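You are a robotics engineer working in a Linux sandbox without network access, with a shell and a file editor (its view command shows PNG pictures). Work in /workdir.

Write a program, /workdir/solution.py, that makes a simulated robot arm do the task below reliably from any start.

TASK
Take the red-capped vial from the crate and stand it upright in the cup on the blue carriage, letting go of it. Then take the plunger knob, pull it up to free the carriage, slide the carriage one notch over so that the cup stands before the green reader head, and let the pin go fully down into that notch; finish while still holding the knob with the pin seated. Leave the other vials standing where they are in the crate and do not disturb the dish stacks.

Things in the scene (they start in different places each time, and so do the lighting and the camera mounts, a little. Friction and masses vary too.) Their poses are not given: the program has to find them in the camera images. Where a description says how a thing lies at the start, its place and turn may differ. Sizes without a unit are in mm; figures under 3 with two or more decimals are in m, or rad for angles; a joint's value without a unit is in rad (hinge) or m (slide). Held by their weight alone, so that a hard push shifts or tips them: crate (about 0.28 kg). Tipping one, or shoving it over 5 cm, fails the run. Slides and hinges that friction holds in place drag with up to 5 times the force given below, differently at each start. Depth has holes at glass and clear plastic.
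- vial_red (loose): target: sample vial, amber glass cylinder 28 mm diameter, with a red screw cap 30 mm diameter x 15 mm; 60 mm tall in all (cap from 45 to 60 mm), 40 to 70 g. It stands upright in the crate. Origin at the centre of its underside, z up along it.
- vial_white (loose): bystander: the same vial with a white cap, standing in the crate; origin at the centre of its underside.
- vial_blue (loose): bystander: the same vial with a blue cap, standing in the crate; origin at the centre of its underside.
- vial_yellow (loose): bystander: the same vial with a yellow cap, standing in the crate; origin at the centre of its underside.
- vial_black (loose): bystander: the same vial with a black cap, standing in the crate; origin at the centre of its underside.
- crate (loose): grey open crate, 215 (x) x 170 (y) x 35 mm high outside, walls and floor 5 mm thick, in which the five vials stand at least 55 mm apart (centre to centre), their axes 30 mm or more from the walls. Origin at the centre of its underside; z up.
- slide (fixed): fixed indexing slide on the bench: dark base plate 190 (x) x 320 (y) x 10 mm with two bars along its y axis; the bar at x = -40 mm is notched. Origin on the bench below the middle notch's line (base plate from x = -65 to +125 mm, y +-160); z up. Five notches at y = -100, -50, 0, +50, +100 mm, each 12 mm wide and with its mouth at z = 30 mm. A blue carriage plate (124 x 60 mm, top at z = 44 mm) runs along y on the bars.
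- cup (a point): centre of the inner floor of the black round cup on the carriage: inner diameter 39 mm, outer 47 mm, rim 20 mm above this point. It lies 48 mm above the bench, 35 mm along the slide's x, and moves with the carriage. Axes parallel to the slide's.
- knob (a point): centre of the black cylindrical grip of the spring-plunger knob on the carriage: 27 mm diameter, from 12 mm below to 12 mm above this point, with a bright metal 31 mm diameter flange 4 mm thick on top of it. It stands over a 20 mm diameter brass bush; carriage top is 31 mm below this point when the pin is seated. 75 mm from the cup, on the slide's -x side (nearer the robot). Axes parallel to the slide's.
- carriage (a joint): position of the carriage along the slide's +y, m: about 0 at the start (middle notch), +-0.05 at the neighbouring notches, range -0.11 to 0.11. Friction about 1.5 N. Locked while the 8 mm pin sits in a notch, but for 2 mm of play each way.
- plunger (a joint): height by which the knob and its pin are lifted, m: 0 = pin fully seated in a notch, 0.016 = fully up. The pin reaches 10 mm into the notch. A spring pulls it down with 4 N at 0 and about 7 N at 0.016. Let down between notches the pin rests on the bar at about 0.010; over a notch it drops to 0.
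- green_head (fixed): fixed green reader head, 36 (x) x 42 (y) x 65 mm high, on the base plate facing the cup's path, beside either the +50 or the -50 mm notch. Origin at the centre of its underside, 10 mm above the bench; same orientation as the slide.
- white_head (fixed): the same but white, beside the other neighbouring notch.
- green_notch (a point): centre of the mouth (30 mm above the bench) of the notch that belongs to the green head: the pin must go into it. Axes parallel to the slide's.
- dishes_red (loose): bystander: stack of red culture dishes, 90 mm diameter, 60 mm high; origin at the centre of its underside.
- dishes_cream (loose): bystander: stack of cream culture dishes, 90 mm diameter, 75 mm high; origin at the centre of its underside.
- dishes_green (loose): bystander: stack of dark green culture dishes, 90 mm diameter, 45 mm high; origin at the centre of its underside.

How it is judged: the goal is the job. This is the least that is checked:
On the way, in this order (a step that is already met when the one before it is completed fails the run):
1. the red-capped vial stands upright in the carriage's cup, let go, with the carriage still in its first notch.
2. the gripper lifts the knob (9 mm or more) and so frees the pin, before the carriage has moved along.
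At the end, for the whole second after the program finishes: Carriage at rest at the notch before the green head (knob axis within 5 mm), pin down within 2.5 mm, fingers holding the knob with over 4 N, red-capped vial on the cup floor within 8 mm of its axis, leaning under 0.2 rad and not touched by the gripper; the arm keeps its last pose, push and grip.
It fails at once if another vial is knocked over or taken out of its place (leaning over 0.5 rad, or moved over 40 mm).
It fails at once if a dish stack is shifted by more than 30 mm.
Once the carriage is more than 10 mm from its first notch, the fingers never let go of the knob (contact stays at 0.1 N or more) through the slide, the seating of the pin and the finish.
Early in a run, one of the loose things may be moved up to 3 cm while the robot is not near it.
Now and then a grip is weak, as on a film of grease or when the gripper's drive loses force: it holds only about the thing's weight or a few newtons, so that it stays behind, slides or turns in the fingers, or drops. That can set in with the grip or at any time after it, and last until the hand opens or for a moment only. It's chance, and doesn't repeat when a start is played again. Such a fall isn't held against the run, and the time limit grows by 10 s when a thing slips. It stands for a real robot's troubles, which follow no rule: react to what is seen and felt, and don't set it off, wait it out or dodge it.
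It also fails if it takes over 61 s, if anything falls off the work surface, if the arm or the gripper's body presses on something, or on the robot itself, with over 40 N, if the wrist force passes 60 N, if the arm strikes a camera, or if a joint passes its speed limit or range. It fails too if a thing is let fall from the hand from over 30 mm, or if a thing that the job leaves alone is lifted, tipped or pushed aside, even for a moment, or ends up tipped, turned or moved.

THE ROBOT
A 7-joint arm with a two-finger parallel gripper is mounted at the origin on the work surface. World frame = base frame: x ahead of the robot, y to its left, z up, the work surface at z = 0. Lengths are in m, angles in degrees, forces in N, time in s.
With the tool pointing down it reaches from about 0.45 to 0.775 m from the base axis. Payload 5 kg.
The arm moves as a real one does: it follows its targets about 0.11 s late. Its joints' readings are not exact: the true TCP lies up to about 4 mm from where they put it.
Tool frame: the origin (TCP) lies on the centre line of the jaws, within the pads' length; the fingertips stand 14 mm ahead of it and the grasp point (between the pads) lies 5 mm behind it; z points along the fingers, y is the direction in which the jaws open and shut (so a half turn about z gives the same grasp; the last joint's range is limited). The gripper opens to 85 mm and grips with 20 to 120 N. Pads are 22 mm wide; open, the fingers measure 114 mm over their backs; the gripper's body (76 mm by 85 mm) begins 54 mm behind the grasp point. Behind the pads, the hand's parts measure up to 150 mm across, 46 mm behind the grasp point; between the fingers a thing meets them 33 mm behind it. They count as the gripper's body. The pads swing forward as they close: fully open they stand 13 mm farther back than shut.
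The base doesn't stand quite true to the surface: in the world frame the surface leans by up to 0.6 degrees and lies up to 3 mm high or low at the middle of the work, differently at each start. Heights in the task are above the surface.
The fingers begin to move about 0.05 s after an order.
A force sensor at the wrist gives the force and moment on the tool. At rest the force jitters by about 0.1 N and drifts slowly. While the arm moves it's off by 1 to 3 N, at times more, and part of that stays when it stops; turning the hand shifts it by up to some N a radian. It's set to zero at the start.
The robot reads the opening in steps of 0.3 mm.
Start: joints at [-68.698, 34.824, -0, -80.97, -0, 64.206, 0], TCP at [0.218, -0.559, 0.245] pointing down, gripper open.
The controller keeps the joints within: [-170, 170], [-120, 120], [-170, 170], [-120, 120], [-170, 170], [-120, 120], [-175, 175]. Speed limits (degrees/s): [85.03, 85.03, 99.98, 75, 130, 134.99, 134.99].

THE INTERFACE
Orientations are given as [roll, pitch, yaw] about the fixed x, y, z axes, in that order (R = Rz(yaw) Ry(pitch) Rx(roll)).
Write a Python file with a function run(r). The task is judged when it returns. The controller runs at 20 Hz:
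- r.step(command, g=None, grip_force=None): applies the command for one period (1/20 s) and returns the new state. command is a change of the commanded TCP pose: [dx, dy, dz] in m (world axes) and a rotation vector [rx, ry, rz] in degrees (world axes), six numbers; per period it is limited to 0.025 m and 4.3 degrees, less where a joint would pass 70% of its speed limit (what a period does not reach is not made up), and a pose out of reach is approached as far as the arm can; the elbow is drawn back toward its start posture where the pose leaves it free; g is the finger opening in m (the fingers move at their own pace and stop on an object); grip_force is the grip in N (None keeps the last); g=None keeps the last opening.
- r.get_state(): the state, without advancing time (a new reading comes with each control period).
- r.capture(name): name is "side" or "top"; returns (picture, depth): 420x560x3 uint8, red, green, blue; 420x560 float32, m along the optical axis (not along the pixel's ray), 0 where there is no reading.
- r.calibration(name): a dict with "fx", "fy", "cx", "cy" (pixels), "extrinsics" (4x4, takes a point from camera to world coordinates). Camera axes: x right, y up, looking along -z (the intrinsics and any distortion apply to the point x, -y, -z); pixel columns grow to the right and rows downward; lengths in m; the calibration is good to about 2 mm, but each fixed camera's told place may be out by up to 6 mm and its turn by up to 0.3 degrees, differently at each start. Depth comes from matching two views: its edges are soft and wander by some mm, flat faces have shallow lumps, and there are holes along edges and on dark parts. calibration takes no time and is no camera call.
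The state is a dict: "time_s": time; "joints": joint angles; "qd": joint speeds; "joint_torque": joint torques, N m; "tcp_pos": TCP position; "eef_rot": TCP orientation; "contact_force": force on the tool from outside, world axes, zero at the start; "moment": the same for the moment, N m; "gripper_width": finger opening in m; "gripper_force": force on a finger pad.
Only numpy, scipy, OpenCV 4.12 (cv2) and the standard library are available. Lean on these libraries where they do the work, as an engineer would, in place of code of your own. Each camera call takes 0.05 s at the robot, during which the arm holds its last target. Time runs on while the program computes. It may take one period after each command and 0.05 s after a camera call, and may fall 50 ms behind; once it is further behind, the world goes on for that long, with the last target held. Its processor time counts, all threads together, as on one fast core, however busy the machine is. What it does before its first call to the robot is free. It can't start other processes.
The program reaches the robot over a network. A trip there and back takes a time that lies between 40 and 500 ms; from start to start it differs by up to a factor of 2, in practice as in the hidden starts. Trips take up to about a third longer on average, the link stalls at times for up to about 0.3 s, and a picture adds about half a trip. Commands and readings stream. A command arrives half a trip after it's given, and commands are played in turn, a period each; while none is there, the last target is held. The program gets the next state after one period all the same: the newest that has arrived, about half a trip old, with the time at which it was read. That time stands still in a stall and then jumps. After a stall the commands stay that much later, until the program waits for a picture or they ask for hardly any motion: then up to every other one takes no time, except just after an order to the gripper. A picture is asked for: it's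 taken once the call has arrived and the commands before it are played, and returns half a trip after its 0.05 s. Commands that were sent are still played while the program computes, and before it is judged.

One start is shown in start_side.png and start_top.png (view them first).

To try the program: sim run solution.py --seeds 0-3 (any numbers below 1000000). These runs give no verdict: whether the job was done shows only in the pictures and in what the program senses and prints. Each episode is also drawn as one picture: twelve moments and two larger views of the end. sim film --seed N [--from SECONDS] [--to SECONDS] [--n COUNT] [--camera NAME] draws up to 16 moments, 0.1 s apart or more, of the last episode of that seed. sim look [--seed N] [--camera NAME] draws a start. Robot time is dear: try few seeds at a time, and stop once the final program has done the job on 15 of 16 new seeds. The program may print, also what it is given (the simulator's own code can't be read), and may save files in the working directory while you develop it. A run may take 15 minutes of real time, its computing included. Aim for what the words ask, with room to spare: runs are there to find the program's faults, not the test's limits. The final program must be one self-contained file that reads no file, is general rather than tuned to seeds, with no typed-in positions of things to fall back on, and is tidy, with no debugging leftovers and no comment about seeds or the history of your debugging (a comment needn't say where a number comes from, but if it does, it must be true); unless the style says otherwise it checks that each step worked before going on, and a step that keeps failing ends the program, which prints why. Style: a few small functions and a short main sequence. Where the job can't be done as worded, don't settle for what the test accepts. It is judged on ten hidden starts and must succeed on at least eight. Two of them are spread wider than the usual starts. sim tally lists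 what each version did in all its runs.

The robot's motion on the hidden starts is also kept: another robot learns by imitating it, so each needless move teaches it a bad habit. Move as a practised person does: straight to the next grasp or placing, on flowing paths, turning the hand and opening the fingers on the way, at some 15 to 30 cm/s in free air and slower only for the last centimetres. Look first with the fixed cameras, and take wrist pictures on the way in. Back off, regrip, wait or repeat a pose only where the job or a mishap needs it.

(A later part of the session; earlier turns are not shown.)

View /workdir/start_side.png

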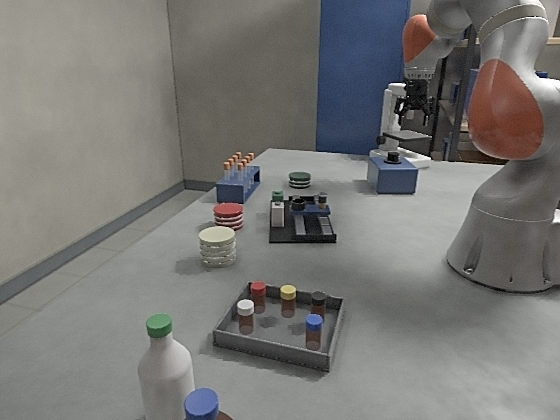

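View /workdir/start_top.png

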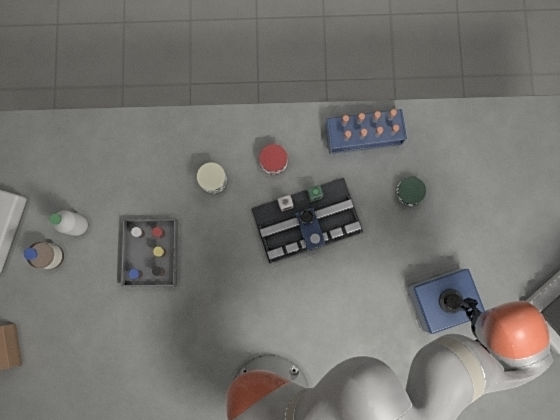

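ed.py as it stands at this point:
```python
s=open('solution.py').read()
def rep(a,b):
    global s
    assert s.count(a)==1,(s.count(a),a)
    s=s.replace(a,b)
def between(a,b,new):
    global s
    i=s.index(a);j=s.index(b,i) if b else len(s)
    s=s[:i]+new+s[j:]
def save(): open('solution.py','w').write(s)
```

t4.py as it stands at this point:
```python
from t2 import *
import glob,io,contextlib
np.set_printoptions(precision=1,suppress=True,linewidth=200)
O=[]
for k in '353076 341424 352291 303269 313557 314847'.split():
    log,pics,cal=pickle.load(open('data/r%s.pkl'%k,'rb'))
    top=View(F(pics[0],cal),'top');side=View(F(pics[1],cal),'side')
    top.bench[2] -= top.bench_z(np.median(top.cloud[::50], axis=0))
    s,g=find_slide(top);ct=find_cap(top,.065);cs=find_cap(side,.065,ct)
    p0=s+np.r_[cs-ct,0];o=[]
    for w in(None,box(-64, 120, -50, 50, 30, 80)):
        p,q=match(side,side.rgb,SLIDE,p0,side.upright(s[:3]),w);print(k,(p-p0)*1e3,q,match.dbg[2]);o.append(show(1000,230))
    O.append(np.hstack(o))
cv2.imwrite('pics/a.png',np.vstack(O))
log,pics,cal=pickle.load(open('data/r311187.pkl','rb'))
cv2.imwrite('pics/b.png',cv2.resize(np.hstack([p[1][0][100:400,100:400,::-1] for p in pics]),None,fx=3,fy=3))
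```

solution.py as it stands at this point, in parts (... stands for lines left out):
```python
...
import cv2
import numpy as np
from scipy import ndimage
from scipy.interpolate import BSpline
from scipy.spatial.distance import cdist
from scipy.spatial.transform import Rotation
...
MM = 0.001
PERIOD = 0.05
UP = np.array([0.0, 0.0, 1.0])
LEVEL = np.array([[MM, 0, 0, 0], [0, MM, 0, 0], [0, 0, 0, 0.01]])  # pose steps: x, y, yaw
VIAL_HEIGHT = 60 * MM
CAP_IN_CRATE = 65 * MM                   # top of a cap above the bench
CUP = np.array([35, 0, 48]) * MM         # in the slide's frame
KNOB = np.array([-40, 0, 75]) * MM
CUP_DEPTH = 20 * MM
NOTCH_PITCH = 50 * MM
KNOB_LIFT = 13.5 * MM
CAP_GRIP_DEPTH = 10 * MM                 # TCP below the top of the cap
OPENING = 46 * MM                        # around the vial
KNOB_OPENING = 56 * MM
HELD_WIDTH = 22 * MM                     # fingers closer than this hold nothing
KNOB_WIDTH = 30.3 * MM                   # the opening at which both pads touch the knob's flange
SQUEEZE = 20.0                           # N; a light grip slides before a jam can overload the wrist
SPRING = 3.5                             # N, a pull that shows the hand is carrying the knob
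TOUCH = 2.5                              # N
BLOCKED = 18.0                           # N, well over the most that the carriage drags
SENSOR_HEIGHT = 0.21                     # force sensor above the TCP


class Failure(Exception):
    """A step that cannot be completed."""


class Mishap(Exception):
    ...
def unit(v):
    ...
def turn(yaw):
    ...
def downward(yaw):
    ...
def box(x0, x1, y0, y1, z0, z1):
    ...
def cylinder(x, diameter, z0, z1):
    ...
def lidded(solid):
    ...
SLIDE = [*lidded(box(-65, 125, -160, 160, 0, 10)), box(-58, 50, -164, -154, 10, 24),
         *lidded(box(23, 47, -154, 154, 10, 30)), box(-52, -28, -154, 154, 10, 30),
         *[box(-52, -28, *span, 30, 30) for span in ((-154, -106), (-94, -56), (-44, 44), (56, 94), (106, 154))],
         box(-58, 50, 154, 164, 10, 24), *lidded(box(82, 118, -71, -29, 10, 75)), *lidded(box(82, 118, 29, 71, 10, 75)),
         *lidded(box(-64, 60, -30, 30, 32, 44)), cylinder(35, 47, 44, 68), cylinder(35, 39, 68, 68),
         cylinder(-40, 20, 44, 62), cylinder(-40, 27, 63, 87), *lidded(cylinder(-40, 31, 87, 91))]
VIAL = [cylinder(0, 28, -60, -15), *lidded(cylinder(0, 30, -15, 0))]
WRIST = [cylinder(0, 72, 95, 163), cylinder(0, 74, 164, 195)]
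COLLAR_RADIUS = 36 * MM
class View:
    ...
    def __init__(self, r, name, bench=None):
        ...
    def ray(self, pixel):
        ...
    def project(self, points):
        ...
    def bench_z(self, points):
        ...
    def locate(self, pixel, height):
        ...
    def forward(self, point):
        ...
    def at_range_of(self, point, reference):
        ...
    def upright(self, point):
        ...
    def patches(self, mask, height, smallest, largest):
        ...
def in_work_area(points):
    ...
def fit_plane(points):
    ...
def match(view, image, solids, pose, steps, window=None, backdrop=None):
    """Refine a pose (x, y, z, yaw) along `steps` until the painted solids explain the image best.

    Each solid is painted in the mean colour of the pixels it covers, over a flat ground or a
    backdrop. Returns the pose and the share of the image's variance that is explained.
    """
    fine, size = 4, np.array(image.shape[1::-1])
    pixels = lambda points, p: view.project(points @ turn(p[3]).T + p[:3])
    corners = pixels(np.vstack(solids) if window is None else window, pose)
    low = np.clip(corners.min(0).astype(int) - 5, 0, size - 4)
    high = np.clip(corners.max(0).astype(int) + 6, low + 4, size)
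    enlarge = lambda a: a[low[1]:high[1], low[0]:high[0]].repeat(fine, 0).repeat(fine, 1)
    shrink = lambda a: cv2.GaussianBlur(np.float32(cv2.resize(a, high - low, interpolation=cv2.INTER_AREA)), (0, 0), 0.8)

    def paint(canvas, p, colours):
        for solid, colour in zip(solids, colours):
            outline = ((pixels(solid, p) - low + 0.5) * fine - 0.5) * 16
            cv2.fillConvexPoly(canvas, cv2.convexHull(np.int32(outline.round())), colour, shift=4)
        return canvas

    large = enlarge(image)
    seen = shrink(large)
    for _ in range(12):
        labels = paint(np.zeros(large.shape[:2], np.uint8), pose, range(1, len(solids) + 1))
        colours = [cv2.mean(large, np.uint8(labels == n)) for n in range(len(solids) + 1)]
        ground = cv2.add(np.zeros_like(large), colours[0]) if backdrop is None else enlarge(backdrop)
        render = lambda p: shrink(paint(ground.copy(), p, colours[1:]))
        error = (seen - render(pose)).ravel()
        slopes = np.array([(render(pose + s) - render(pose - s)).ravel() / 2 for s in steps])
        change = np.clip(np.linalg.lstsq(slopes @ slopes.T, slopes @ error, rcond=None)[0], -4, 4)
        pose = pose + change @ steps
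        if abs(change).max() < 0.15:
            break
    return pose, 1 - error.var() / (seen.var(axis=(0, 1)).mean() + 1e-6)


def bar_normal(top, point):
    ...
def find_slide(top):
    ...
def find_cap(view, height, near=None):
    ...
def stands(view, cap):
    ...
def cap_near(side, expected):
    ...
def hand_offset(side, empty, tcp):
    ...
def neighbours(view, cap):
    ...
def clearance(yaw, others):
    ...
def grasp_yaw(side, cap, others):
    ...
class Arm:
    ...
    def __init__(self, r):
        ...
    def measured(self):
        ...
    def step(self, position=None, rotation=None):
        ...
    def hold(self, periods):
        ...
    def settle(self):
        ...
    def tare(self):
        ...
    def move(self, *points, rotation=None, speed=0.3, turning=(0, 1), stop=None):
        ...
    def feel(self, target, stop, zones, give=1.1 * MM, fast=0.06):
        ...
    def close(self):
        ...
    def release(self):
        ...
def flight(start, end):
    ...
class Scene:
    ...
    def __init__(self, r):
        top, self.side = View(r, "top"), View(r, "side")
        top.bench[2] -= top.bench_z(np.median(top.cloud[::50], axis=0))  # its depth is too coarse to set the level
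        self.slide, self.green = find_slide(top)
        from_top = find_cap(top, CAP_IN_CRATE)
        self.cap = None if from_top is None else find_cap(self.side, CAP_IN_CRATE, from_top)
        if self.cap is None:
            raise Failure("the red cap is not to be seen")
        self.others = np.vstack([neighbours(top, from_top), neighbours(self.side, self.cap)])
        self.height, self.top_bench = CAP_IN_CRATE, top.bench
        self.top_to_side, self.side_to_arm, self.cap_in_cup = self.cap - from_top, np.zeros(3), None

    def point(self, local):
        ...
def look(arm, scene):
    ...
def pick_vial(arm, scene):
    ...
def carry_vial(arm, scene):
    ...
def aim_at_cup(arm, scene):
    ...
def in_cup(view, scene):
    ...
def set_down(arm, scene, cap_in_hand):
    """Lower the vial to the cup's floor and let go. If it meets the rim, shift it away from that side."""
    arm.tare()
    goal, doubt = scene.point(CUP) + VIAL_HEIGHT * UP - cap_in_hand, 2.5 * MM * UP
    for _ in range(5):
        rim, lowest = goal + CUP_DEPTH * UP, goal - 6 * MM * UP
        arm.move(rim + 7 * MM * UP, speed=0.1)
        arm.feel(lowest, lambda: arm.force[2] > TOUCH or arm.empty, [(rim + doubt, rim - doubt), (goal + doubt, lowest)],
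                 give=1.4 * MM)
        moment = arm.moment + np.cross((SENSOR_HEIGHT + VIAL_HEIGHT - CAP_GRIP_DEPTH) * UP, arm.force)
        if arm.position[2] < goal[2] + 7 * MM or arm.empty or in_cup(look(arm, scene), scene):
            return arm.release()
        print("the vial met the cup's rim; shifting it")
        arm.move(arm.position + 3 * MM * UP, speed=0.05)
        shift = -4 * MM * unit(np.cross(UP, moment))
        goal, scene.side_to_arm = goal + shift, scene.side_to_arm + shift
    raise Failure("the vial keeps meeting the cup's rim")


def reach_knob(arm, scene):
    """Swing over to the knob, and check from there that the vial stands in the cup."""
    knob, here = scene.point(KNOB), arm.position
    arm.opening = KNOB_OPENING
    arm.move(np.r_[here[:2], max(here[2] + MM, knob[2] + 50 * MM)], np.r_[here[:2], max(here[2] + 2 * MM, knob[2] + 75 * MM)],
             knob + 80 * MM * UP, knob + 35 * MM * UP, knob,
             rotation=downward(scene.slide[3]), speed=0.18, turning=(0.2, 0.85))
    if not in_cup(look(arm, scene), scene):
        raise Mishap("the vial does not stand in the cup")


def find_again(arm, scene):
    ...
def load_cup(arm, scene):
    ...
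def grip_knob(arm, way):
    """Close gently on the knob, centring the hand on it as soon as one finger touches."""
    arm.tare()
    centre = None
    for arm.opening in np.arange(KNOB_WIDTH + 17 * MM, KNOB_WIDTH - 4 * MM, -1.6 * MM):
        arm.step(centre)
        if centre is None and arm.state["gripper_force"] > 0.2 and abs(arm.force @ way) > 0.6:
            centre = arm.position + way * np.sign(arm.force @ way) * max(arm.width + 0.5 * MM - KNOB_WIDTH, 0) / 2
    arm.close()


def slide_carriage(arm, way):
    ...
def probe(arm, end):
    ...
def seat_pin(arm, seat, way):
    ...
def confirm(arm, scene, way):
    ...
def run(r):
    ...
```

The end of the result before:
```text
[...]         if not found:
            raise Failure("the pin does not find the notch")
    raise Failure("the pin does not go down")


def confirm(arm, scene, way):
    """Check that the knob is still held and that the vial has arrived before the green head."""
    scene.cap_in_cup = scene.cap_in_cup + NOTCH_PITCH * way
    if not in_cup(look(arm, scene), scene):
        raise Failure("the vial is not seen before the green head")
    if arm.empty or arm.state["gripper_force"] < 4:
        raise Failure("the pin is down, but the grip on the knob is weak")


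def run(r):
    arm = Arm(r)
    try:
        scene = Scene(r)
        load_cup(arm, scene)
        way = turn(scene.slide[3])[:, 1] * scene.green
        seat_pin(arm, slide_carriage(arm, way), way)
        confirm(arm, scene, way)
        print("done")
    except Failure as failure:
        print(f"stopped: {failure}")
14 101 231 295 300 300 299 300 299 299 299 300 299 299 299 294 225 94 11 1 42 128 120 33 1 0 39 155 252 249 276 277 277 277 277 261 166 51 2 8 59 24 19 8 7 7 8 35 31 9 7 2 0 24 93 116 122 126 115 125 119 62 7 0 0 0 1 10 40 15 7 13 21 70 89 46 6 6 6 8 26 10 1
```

```bash
cd /workdir; python3 - <<'E'
from ed import *
between("    arm.move(np.r_[here[:2], max(here[2] + MM","             rotation=downward(scene.slide[3])",'''    arm.move(here + 27 * MM * UP, here + 52 * MM * UP, knob + 80 * MM * UP, knob + 35 * MM * UP, knob,
''')
rep('''    for arm.opening in np.arange(KNOB_WIDTH + 17 * MM, KNOB_WIDTH - 4 * MM, -1.6 * MM):
''','''    for opening in np.arange(KNOB_WIDTH + 17 * MM, KNOB_WIDTH - 4 * MM, -1.6 * MM):
        arm.opening = opening
''')
rep("# N; a light grip slides before a jam can overload the wrist","# N, light so that a jammed part slides in the fingers")
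rep("SENSOR_HEIGHT = 0.21                     # force sensor above the TCP","SENSOR_HEIGHT = 0.21                     # force sensor above the TCP, roughly")
rep('''    shrink = lambda a: cv2.GaussianBlur(np.float32(cv2.resize(a, high - low, interpolation=cv2.INTER_AREA)), (0, 0), 0.8)
''','''
    def shrink(canvas):
        return cv2.GaussianBlur(np.float32(cv2.resize(canvas, high - low, interpolation=cv2.INTER_AREA)), (0, 0), 0.8)
''')
rep('''        arm.feel(lowest, lambda: arm.force[2] > TOUCH or arm.empty, [(rim + doubt, rim - doubt), (goal + doubt, lowest)],
                 give=1.4 * MM)
''','''        zones = [(rim + doubt, rim - doubt), (goal + doubt, lowest)]
        arm.feel(lowest, lambda: arm.force[2] > TOUCH or arm.empty, zones, give=1.4 * MM)
''')
rep("        self.top_to_side, self.side_to_arm, self.cap_in_cup = self.cap - from_top, np.zeros(3), None\n","""        self.top_to_side, self.side_to_arm = self.cap - from_top, np.zeros(3)  # shifts between the three frames
        self.cap_in_cup = None  # where the side camera should see the cap once the vial is placed
""")
save()
E
awk 'length>120' solution.py; wc -l solution.py; sim run solution.py --seeds 200-207
```

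```text
    fits = [match(side, side.red, VIAL, np.r_[expected - drop * UP, 0], side.upright(expected)) for drop in (0, 14 * MM)]
                if np.linalg.norm(self.state["tcp_pos"] - self.position) < (0.6 + 0.1 * np.linalg.norm(self.force)) * MM:
664 solution.py
seed 200: ran (18.19 s, 0.07 s of it while the program computed)
  peaks (forces smoothed over 0.04 s; joint_speed as a share of its limit): {'wrist_N': 21.14, 'joint_speed': 0.49}
  printed:
    done
seed 201: ran (18.92 s)
  peaks (forces smoothed over 0.04 s; joint_speed as a share of its limit): {'wrist_N': 22.57, 'joint_speed': 0.51}
  printed:
    done
seed 202: ran (18.95 s, 0.07 s of it while the program computed)
  peaks (forces smoothed over 0.04 s; joint_speed as a share of its limit): {'wrist_N': 21.53, 'joint_speed': 0.51}
  printed:
    done
seed 203: ran (17.76 s, 0.12 s of it while the program computed)
  peaks (forces smoothed over 0.04 s; joint_speed as a share of its limit): {'wrist_N': 20.5, 'joint_speed': 0.5}
  printed:
    done
seed 204: ran (18.1 s, 0.12 s of it while the program computed)
  peaks (forces smoothed over 0.04 s; joint_speed as a share of its limit): {'wrist_N': 19.03, 'joint_speed': 0.49}
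  printed:
    done
seed 205: ran (18.83 s, 0.17 s of it while the program computed)
  peaks (forces smoothed over 0.04 s; joint_speed as a share of its limit): {'wrist_N': 20.34, 'joint_speed': 0.49}
  printed:
    done
seed 206: ran (19.29 s)
  peaks (forces smoothed over 0.04 s; joint_speed as a share of its limit): {'wrist_N': 22.14, 'joint_speed': 0.5}
  printed:
    done
seed 207: ran (18.82 s, 0.11 s of it while the program computed)
  peaks (forces smoothed over 0.04 s; joint_speed as a share of its limit): {'wrist_N': 29.31, 'joint_speed': 0.53}
  printed:
    done
seed 200 drawn, picture: /workdir/pics/film_94_200.png
seed 201 drawn, picture: /workdir/pics/film_94_201.png
seed 202 drawn, picture: /workdir/pics/film_94_202.png
seed 203 drawn, picture: /workdir/pics/film_94_203.png
seed 204 drawn, picture: /workdir/pics/film_94_204.png
seed 205 drawn, picture: /workdir/pics/film_94_205.png
seed 206 drawn, picture: /workdir/pics/film_94_206.png
seed 207 drawn, picture: /workdir/pics/film_94_207.png
8 run
```

```bash
cd /workdir; sim run solution.py --seeds 208-215 | grep -v printed; python3 - <<'E'
import cv2,glob,numpy as np
fs=[glob.glob('pics/film_*_%d.png'%k)[0] for k in range(200,216)]
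O=[]
for f in fs:
    im=cv2.imread(f);o=cv2.resize(im[675+165:675+385,600+180:600+430],None,fx=2,fy=2,interpolation=cv2.INTER_CUBIC);cv2.putText(o,f[-7:-4],(5,20),0,.7,(0,255,255),2);O.append(o)
cv2.imwrite('pics/a.png',np.vstack([np.hstack(O[i:i+4]) for i in range(0,16,4)]))
E
```

View /workdir/pics/a.png

```text
seed 208: ran (17.86 s, 0.12 s of it while the program computed)
  peaks (forces smoothed over 0.04 s; joint_speed as a share of its limit): {'wrist_N': 25.37, 'joint_speed': 0.52}
    done
seed 209: ran (19.97 s, 0.17 s of it while the program computed)
  peaks (forces smoothed over 0.04 s; joint_speed as a share of its limit): {'wrist_N': 25.74, 'joint_speed': 0.5}
    done
seed 210: ran (19.87 s, 0.05 s of it while the program computed)
  peaks (forces smoothed over 0.04 s; joint_speed as a share of its limit): {'wrist_N': 23.28, 'joint_speed': 0.54}
    done
seed 211: ran (19.16 s, 0.11 s of it while the program computed)
  peaks (forces smoothed over 0.04 s; joint_speed as a share of its limit): {'wrist_N': 21.97, 'joint_speed': 0.52}
    done
seed 212: ran (19.38 s)
  peaks (forces smoothed over 0.04 s; joint_speed as a share of its limit): {'wrist_N': 29.69, 'joint_speed': 0.54}
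    done
seed 213: ran (18.57 s, 0.14 s of it while the program computed)
  peaks (forces smoothed over 0.04 s; joint_speed as a share of its limit): {'wrist_N': 25.78, 'joint_speed': 0.49}
    done
seed 214: ran (19.77 s, 0.07 s of it while the program computed)
  peaks (forces smoothed over 0.04 s; joint_speed as a share of its limit): {'wrist_N': 21.25, 'joint_speed': 0.54}
    done
seed 215: ran (19.33 s, 0.06 s of it while the program computed)
  peaks (forces smoothed over 0.04 s; joint_speed as a share of its limit): {'wrist_N': 16.41, 'joint_speed': 0.52}
    done
seed 208 drawn, picture: /workdir/pics/film_102_208.png
seed 209 drawn, picture: /workdir/pics/film_102_209.png
seed 210 drawn, picture: /workdir/pics/film_102_210.png
seed 211 drawn, picture: /workdir/pics/film_102_211.png
seed 212 drawn, picture: /workdir/pics/film_102_212.png
seed 213 drawn, picture: /workdir/pics/film_102_213.png
seed 214 drawn, picture: /workdir/pics/film_102_214.png
seed 215 drawn, picture: /workdir/pics/film_102_215.png
8 run
```

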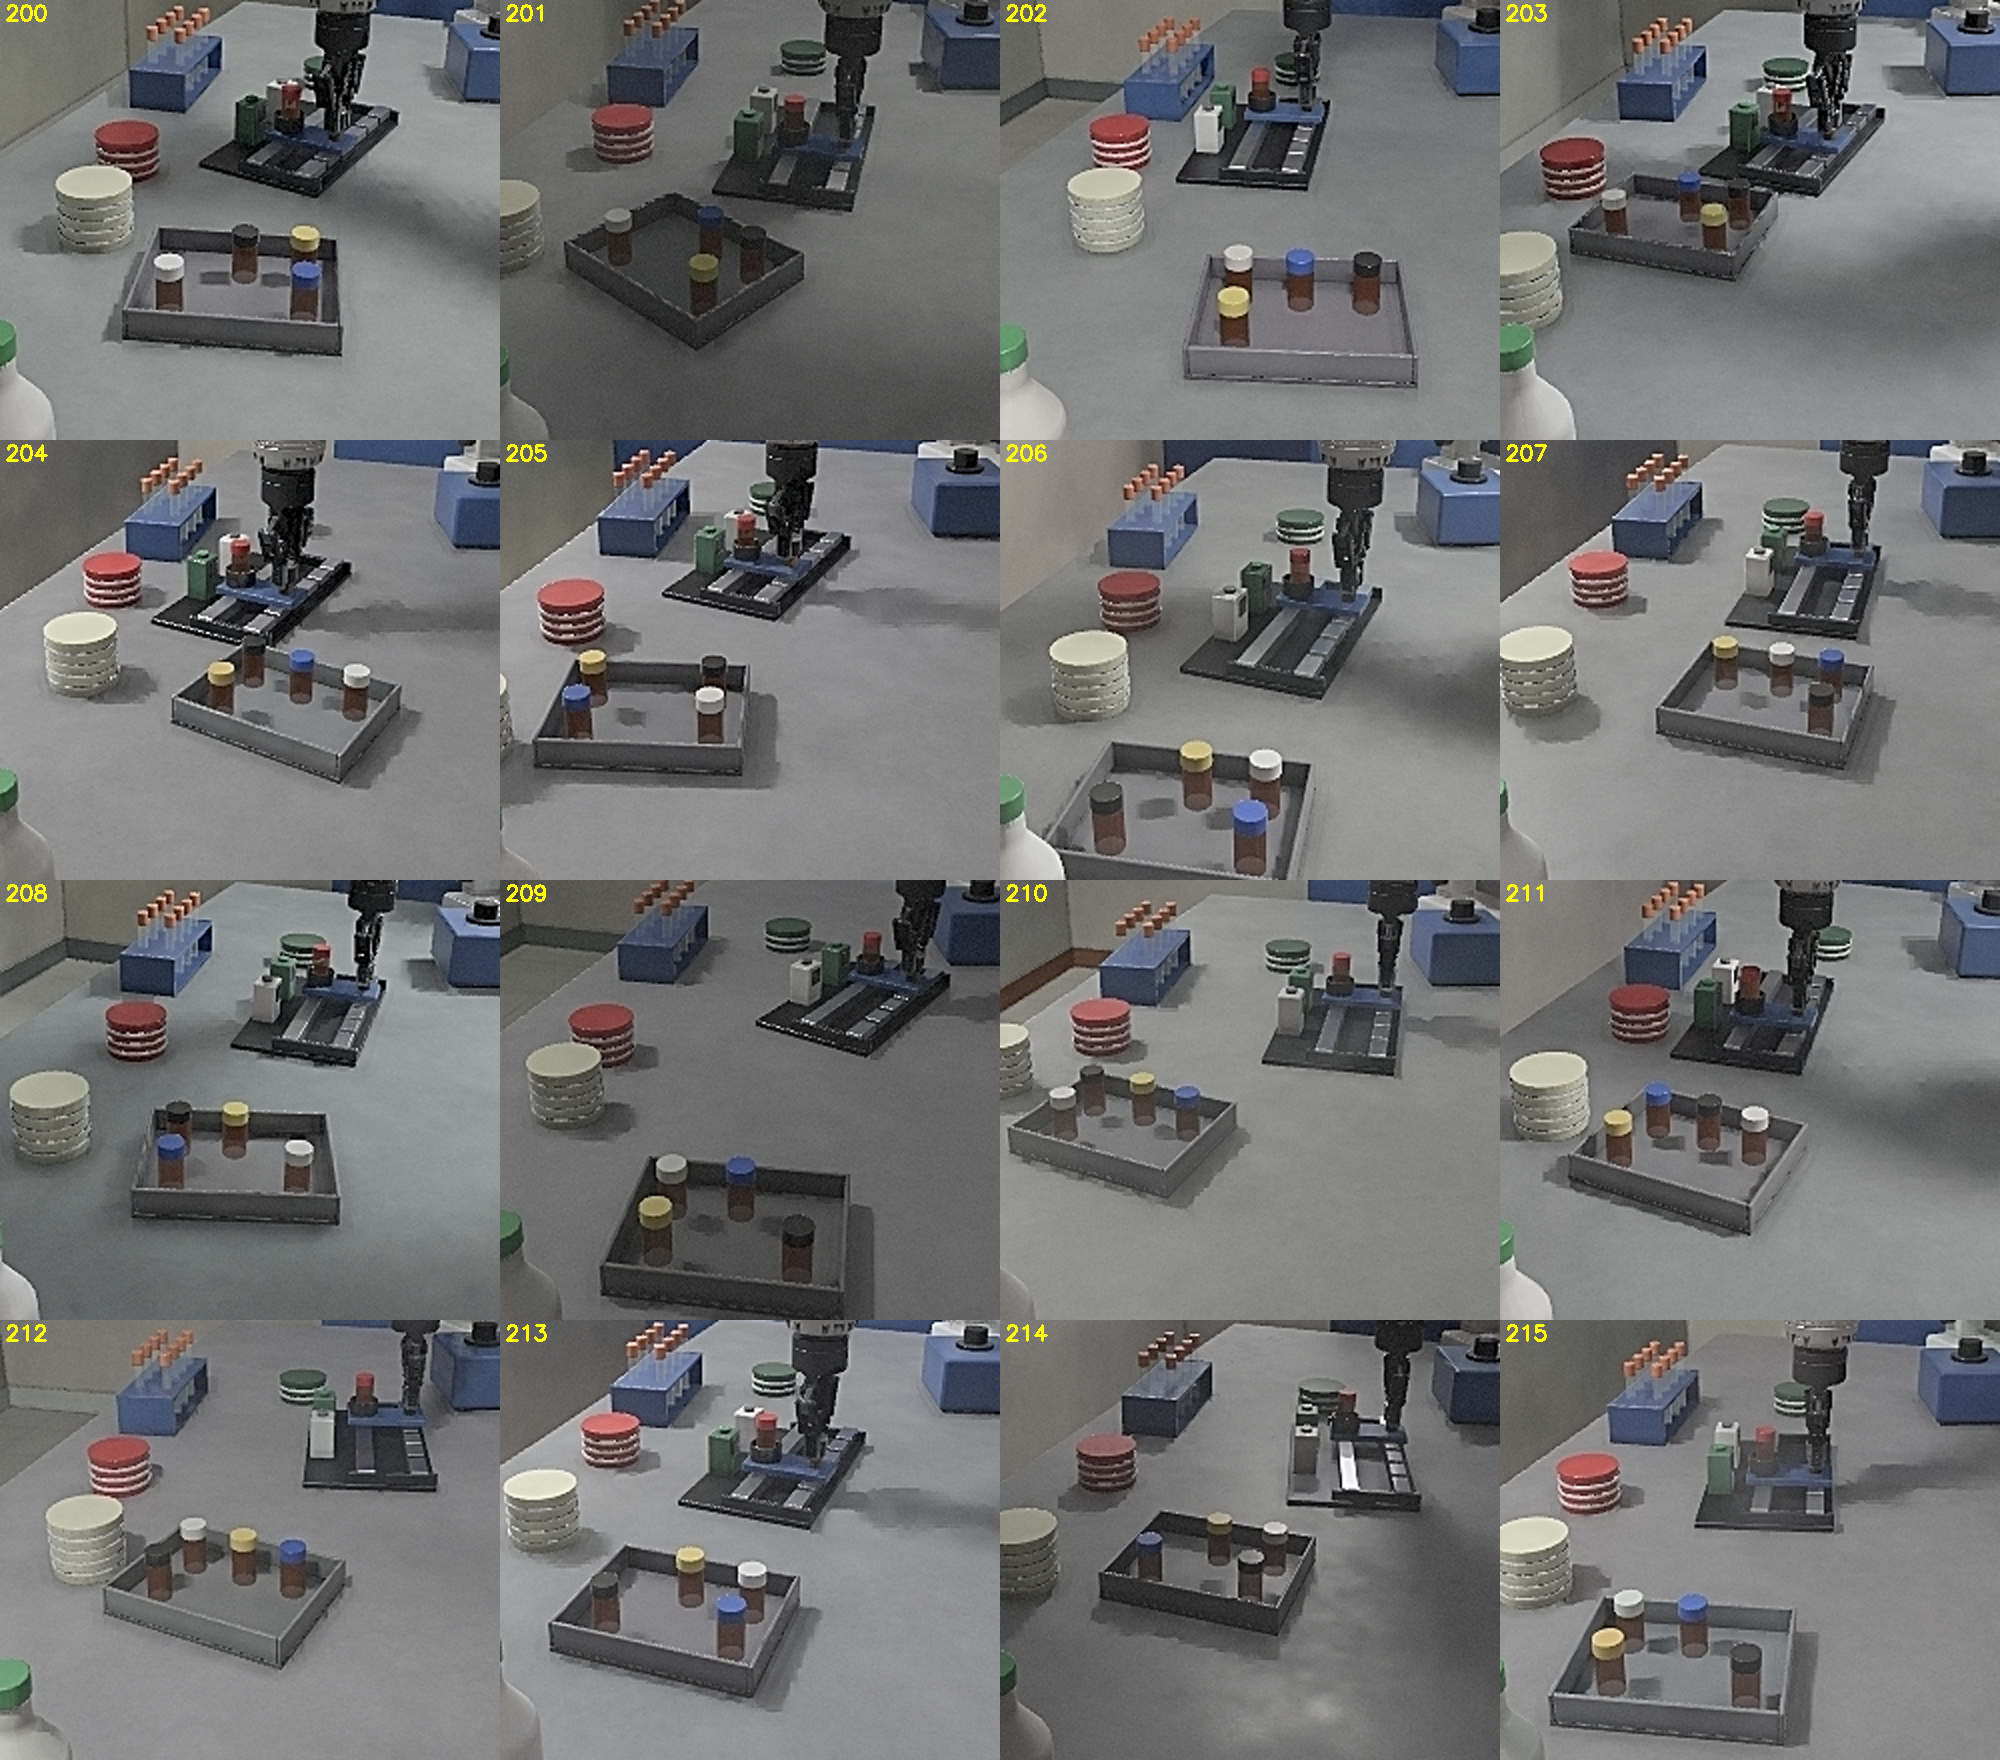

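```bash
cd /workdir; python3 - <<'E'
import cv2,glob,numpy as np
O=[]
for k in range(200,216):
    im=cv2.imread(glob.glob('pics/film_*_%d.png'%k)[0])
    a,b=[cv2.resize(cv2.cvtColor(x[100:205,85:215],cv2.COLOR_BGR2GRAY),None,fx=3.8,fy=3.8,interpolation=cv2.INTER_CUBIC) for x in(im[:225,:300],im[450:675,900:1200])]
    o=np.dstack([a,b,a]);cv2.putText(o,str(k),(5,20),0,.7,(0,255,255),2);O.append(o)
cv2.imwrite('pics/a.png',np.vstack([np.hstack(O[i:i+4]) for i in range(0,16,4)]))
E
sim tally | tail -30; grep -n -i -E 'dbg|seed|open\(' solution.py
```

View /workdir/pics/a.png

```text
version 1, grab.py: 6 runs, on seeds 0-5; peak wrist force 0 N, highest fall 0 mm, largest shift of a thing to be left alone 0 mm
version 2, ex1.py: 1 runs, on seeds 0; peak wrist force 1 N, highest fall 0 mm, largest shift of a thing to be left alone 0 mm
version 3, test.py: 2 runs, on seeds 0-1; peak wrist force 47 N, highest fall 0 mm, largest shift of a thing to be left alone 0 mm
version 4, test.py: 6 runs, on seeds 1-6; peak wrist force 38 N, highest fall 0 mm, largest shift of a thing to be left alone 0 mm
version 5, test.py: 10 runs, on seeds 3-12; peak wrist force 46 N, highest fall 0 mm, largest shift of a thing to be left alone 0 mm
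version 6, test.py: 10 runs, on seeds 11-20; peak wrist force 64 N, highest fall 0 mm, largest shift of a thing to be left alone 0 mm
version 7, test.py: 8 runs, on seeds 17-24; peak wrist force 23 N, highest fall 0 mm, largest shift of a thing to be left alone 0 mm
version 8, i1.py: 1 runs, on seeds 25; peak wrist force 26 N, highest fall 0 mm, largest shift of a thing to be left alone 0 mm
version 9, i2.py: 1 runs, on seeds 26; peak wrist force 44 N, highest fall 0 mm, largest shift of a thing to be left alone 0 mm
version 10, i3.py: 1 runs, on seeds 27; peak wrist force 33 N, highest fall 0 mm, largest shift of a thing to be left alone 0 mm
version 11, sv.py: 40 runs, on seeds 100-139; peak wrist force 0 N, highest fall 0 mm, largest shift of a thing to be left alone 0 mm
version 12, solution.py as it stands: 16 runs, on seeds 200-215; peak wrist force 30 N, highest fall 0 mm, largest shift of a thing to be left alone 0 mm
```

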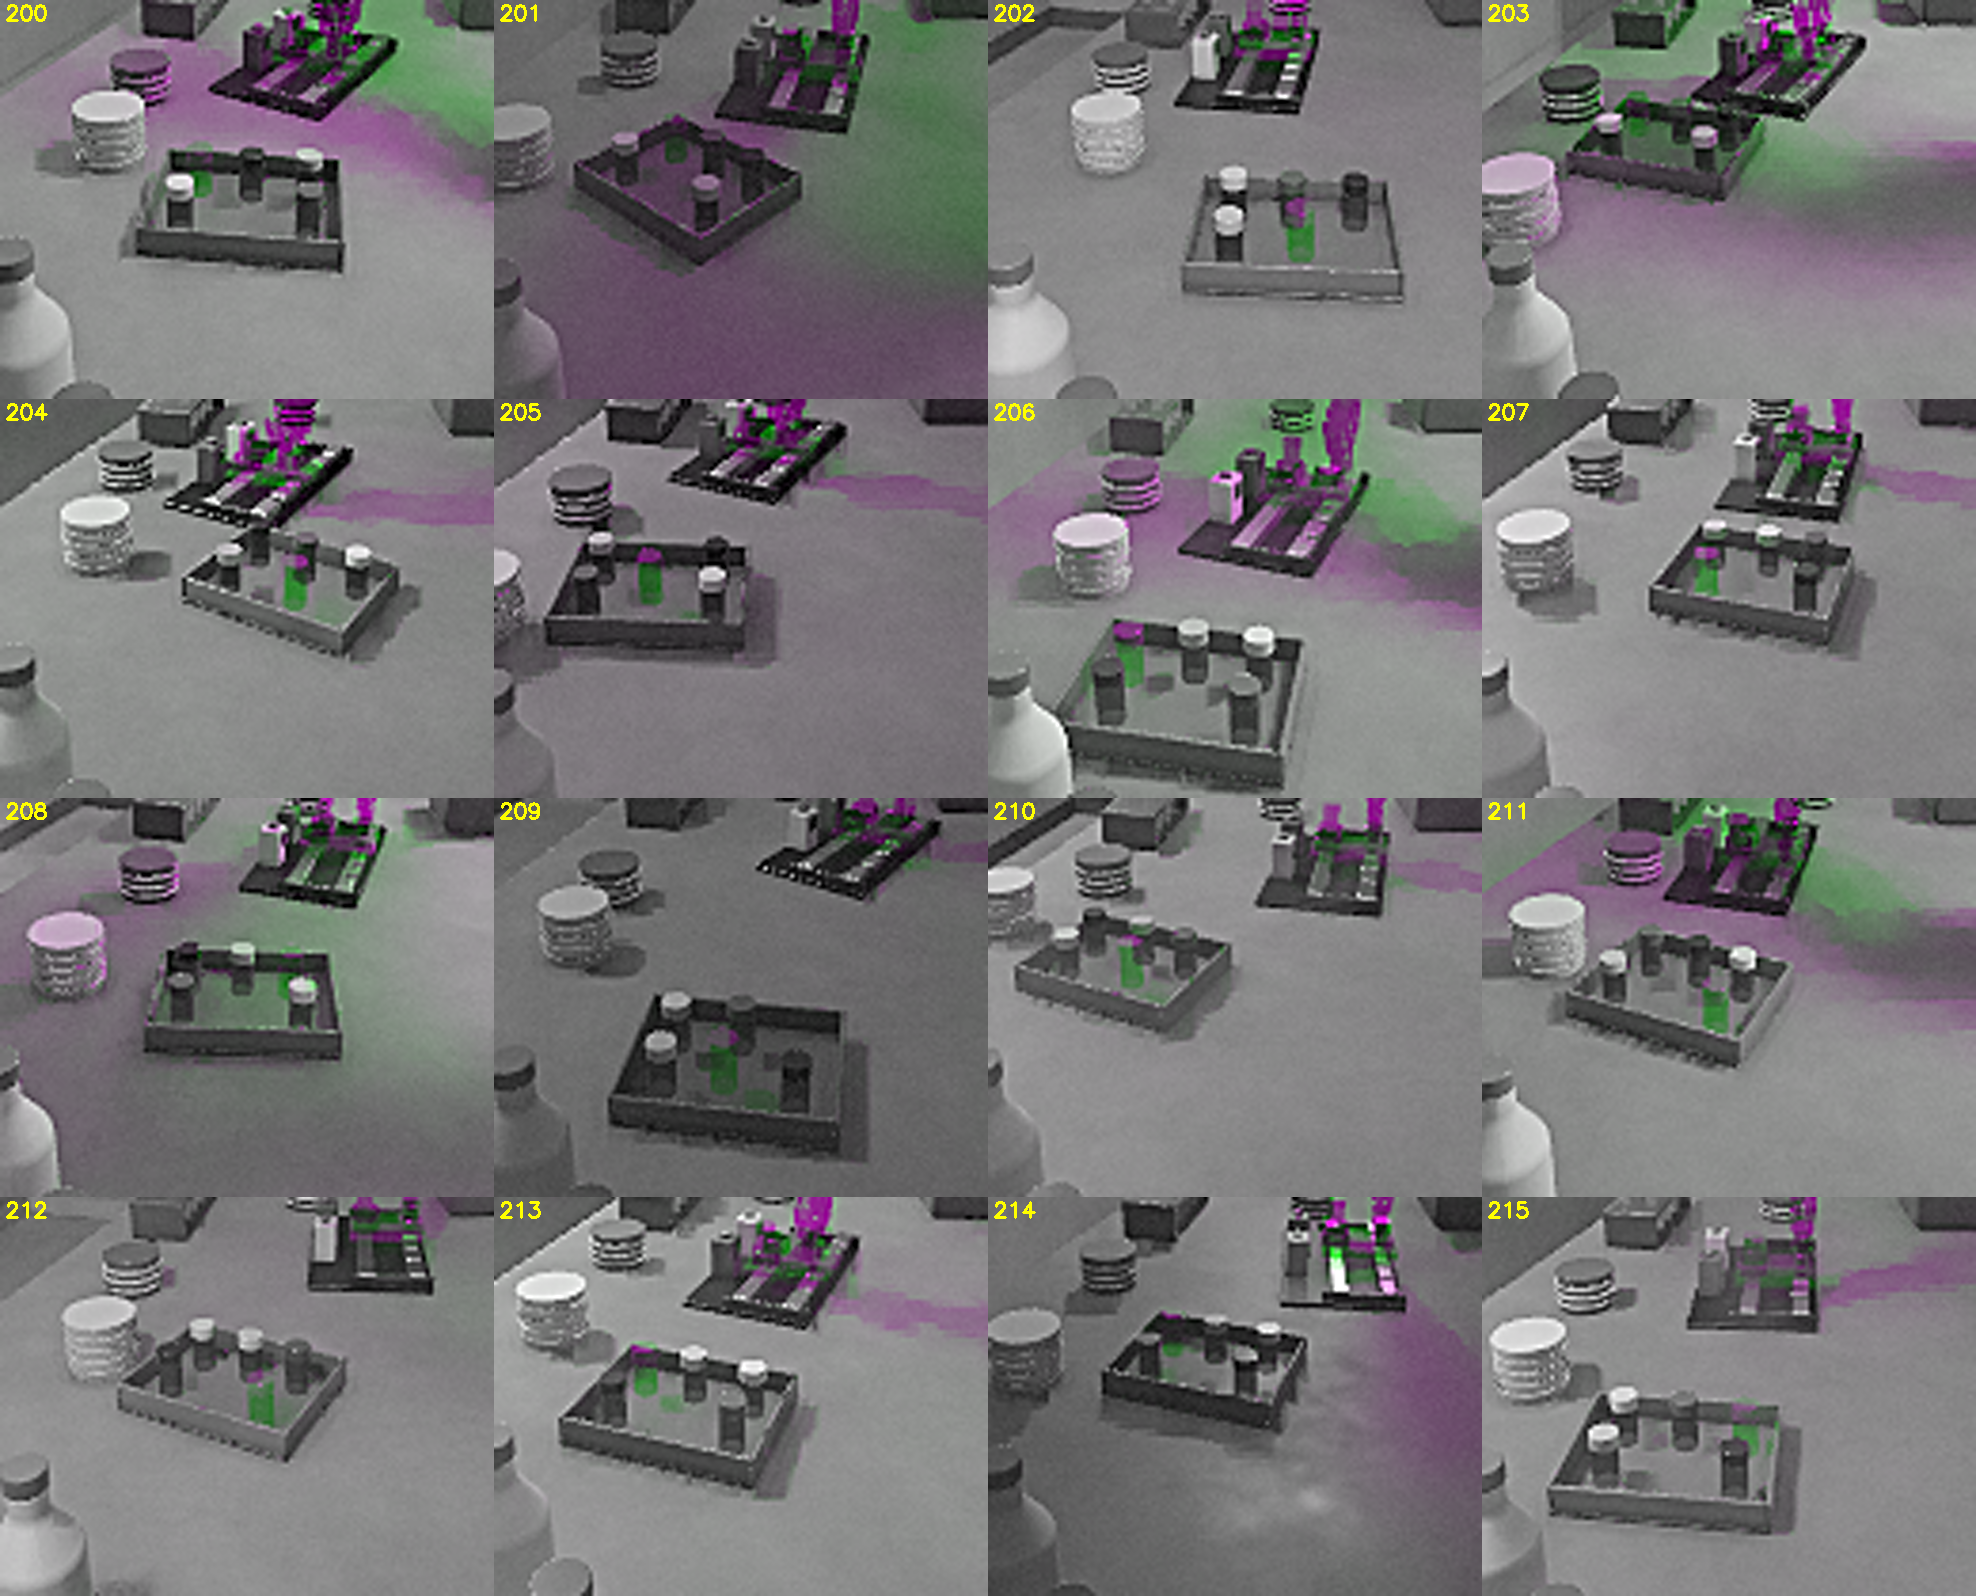

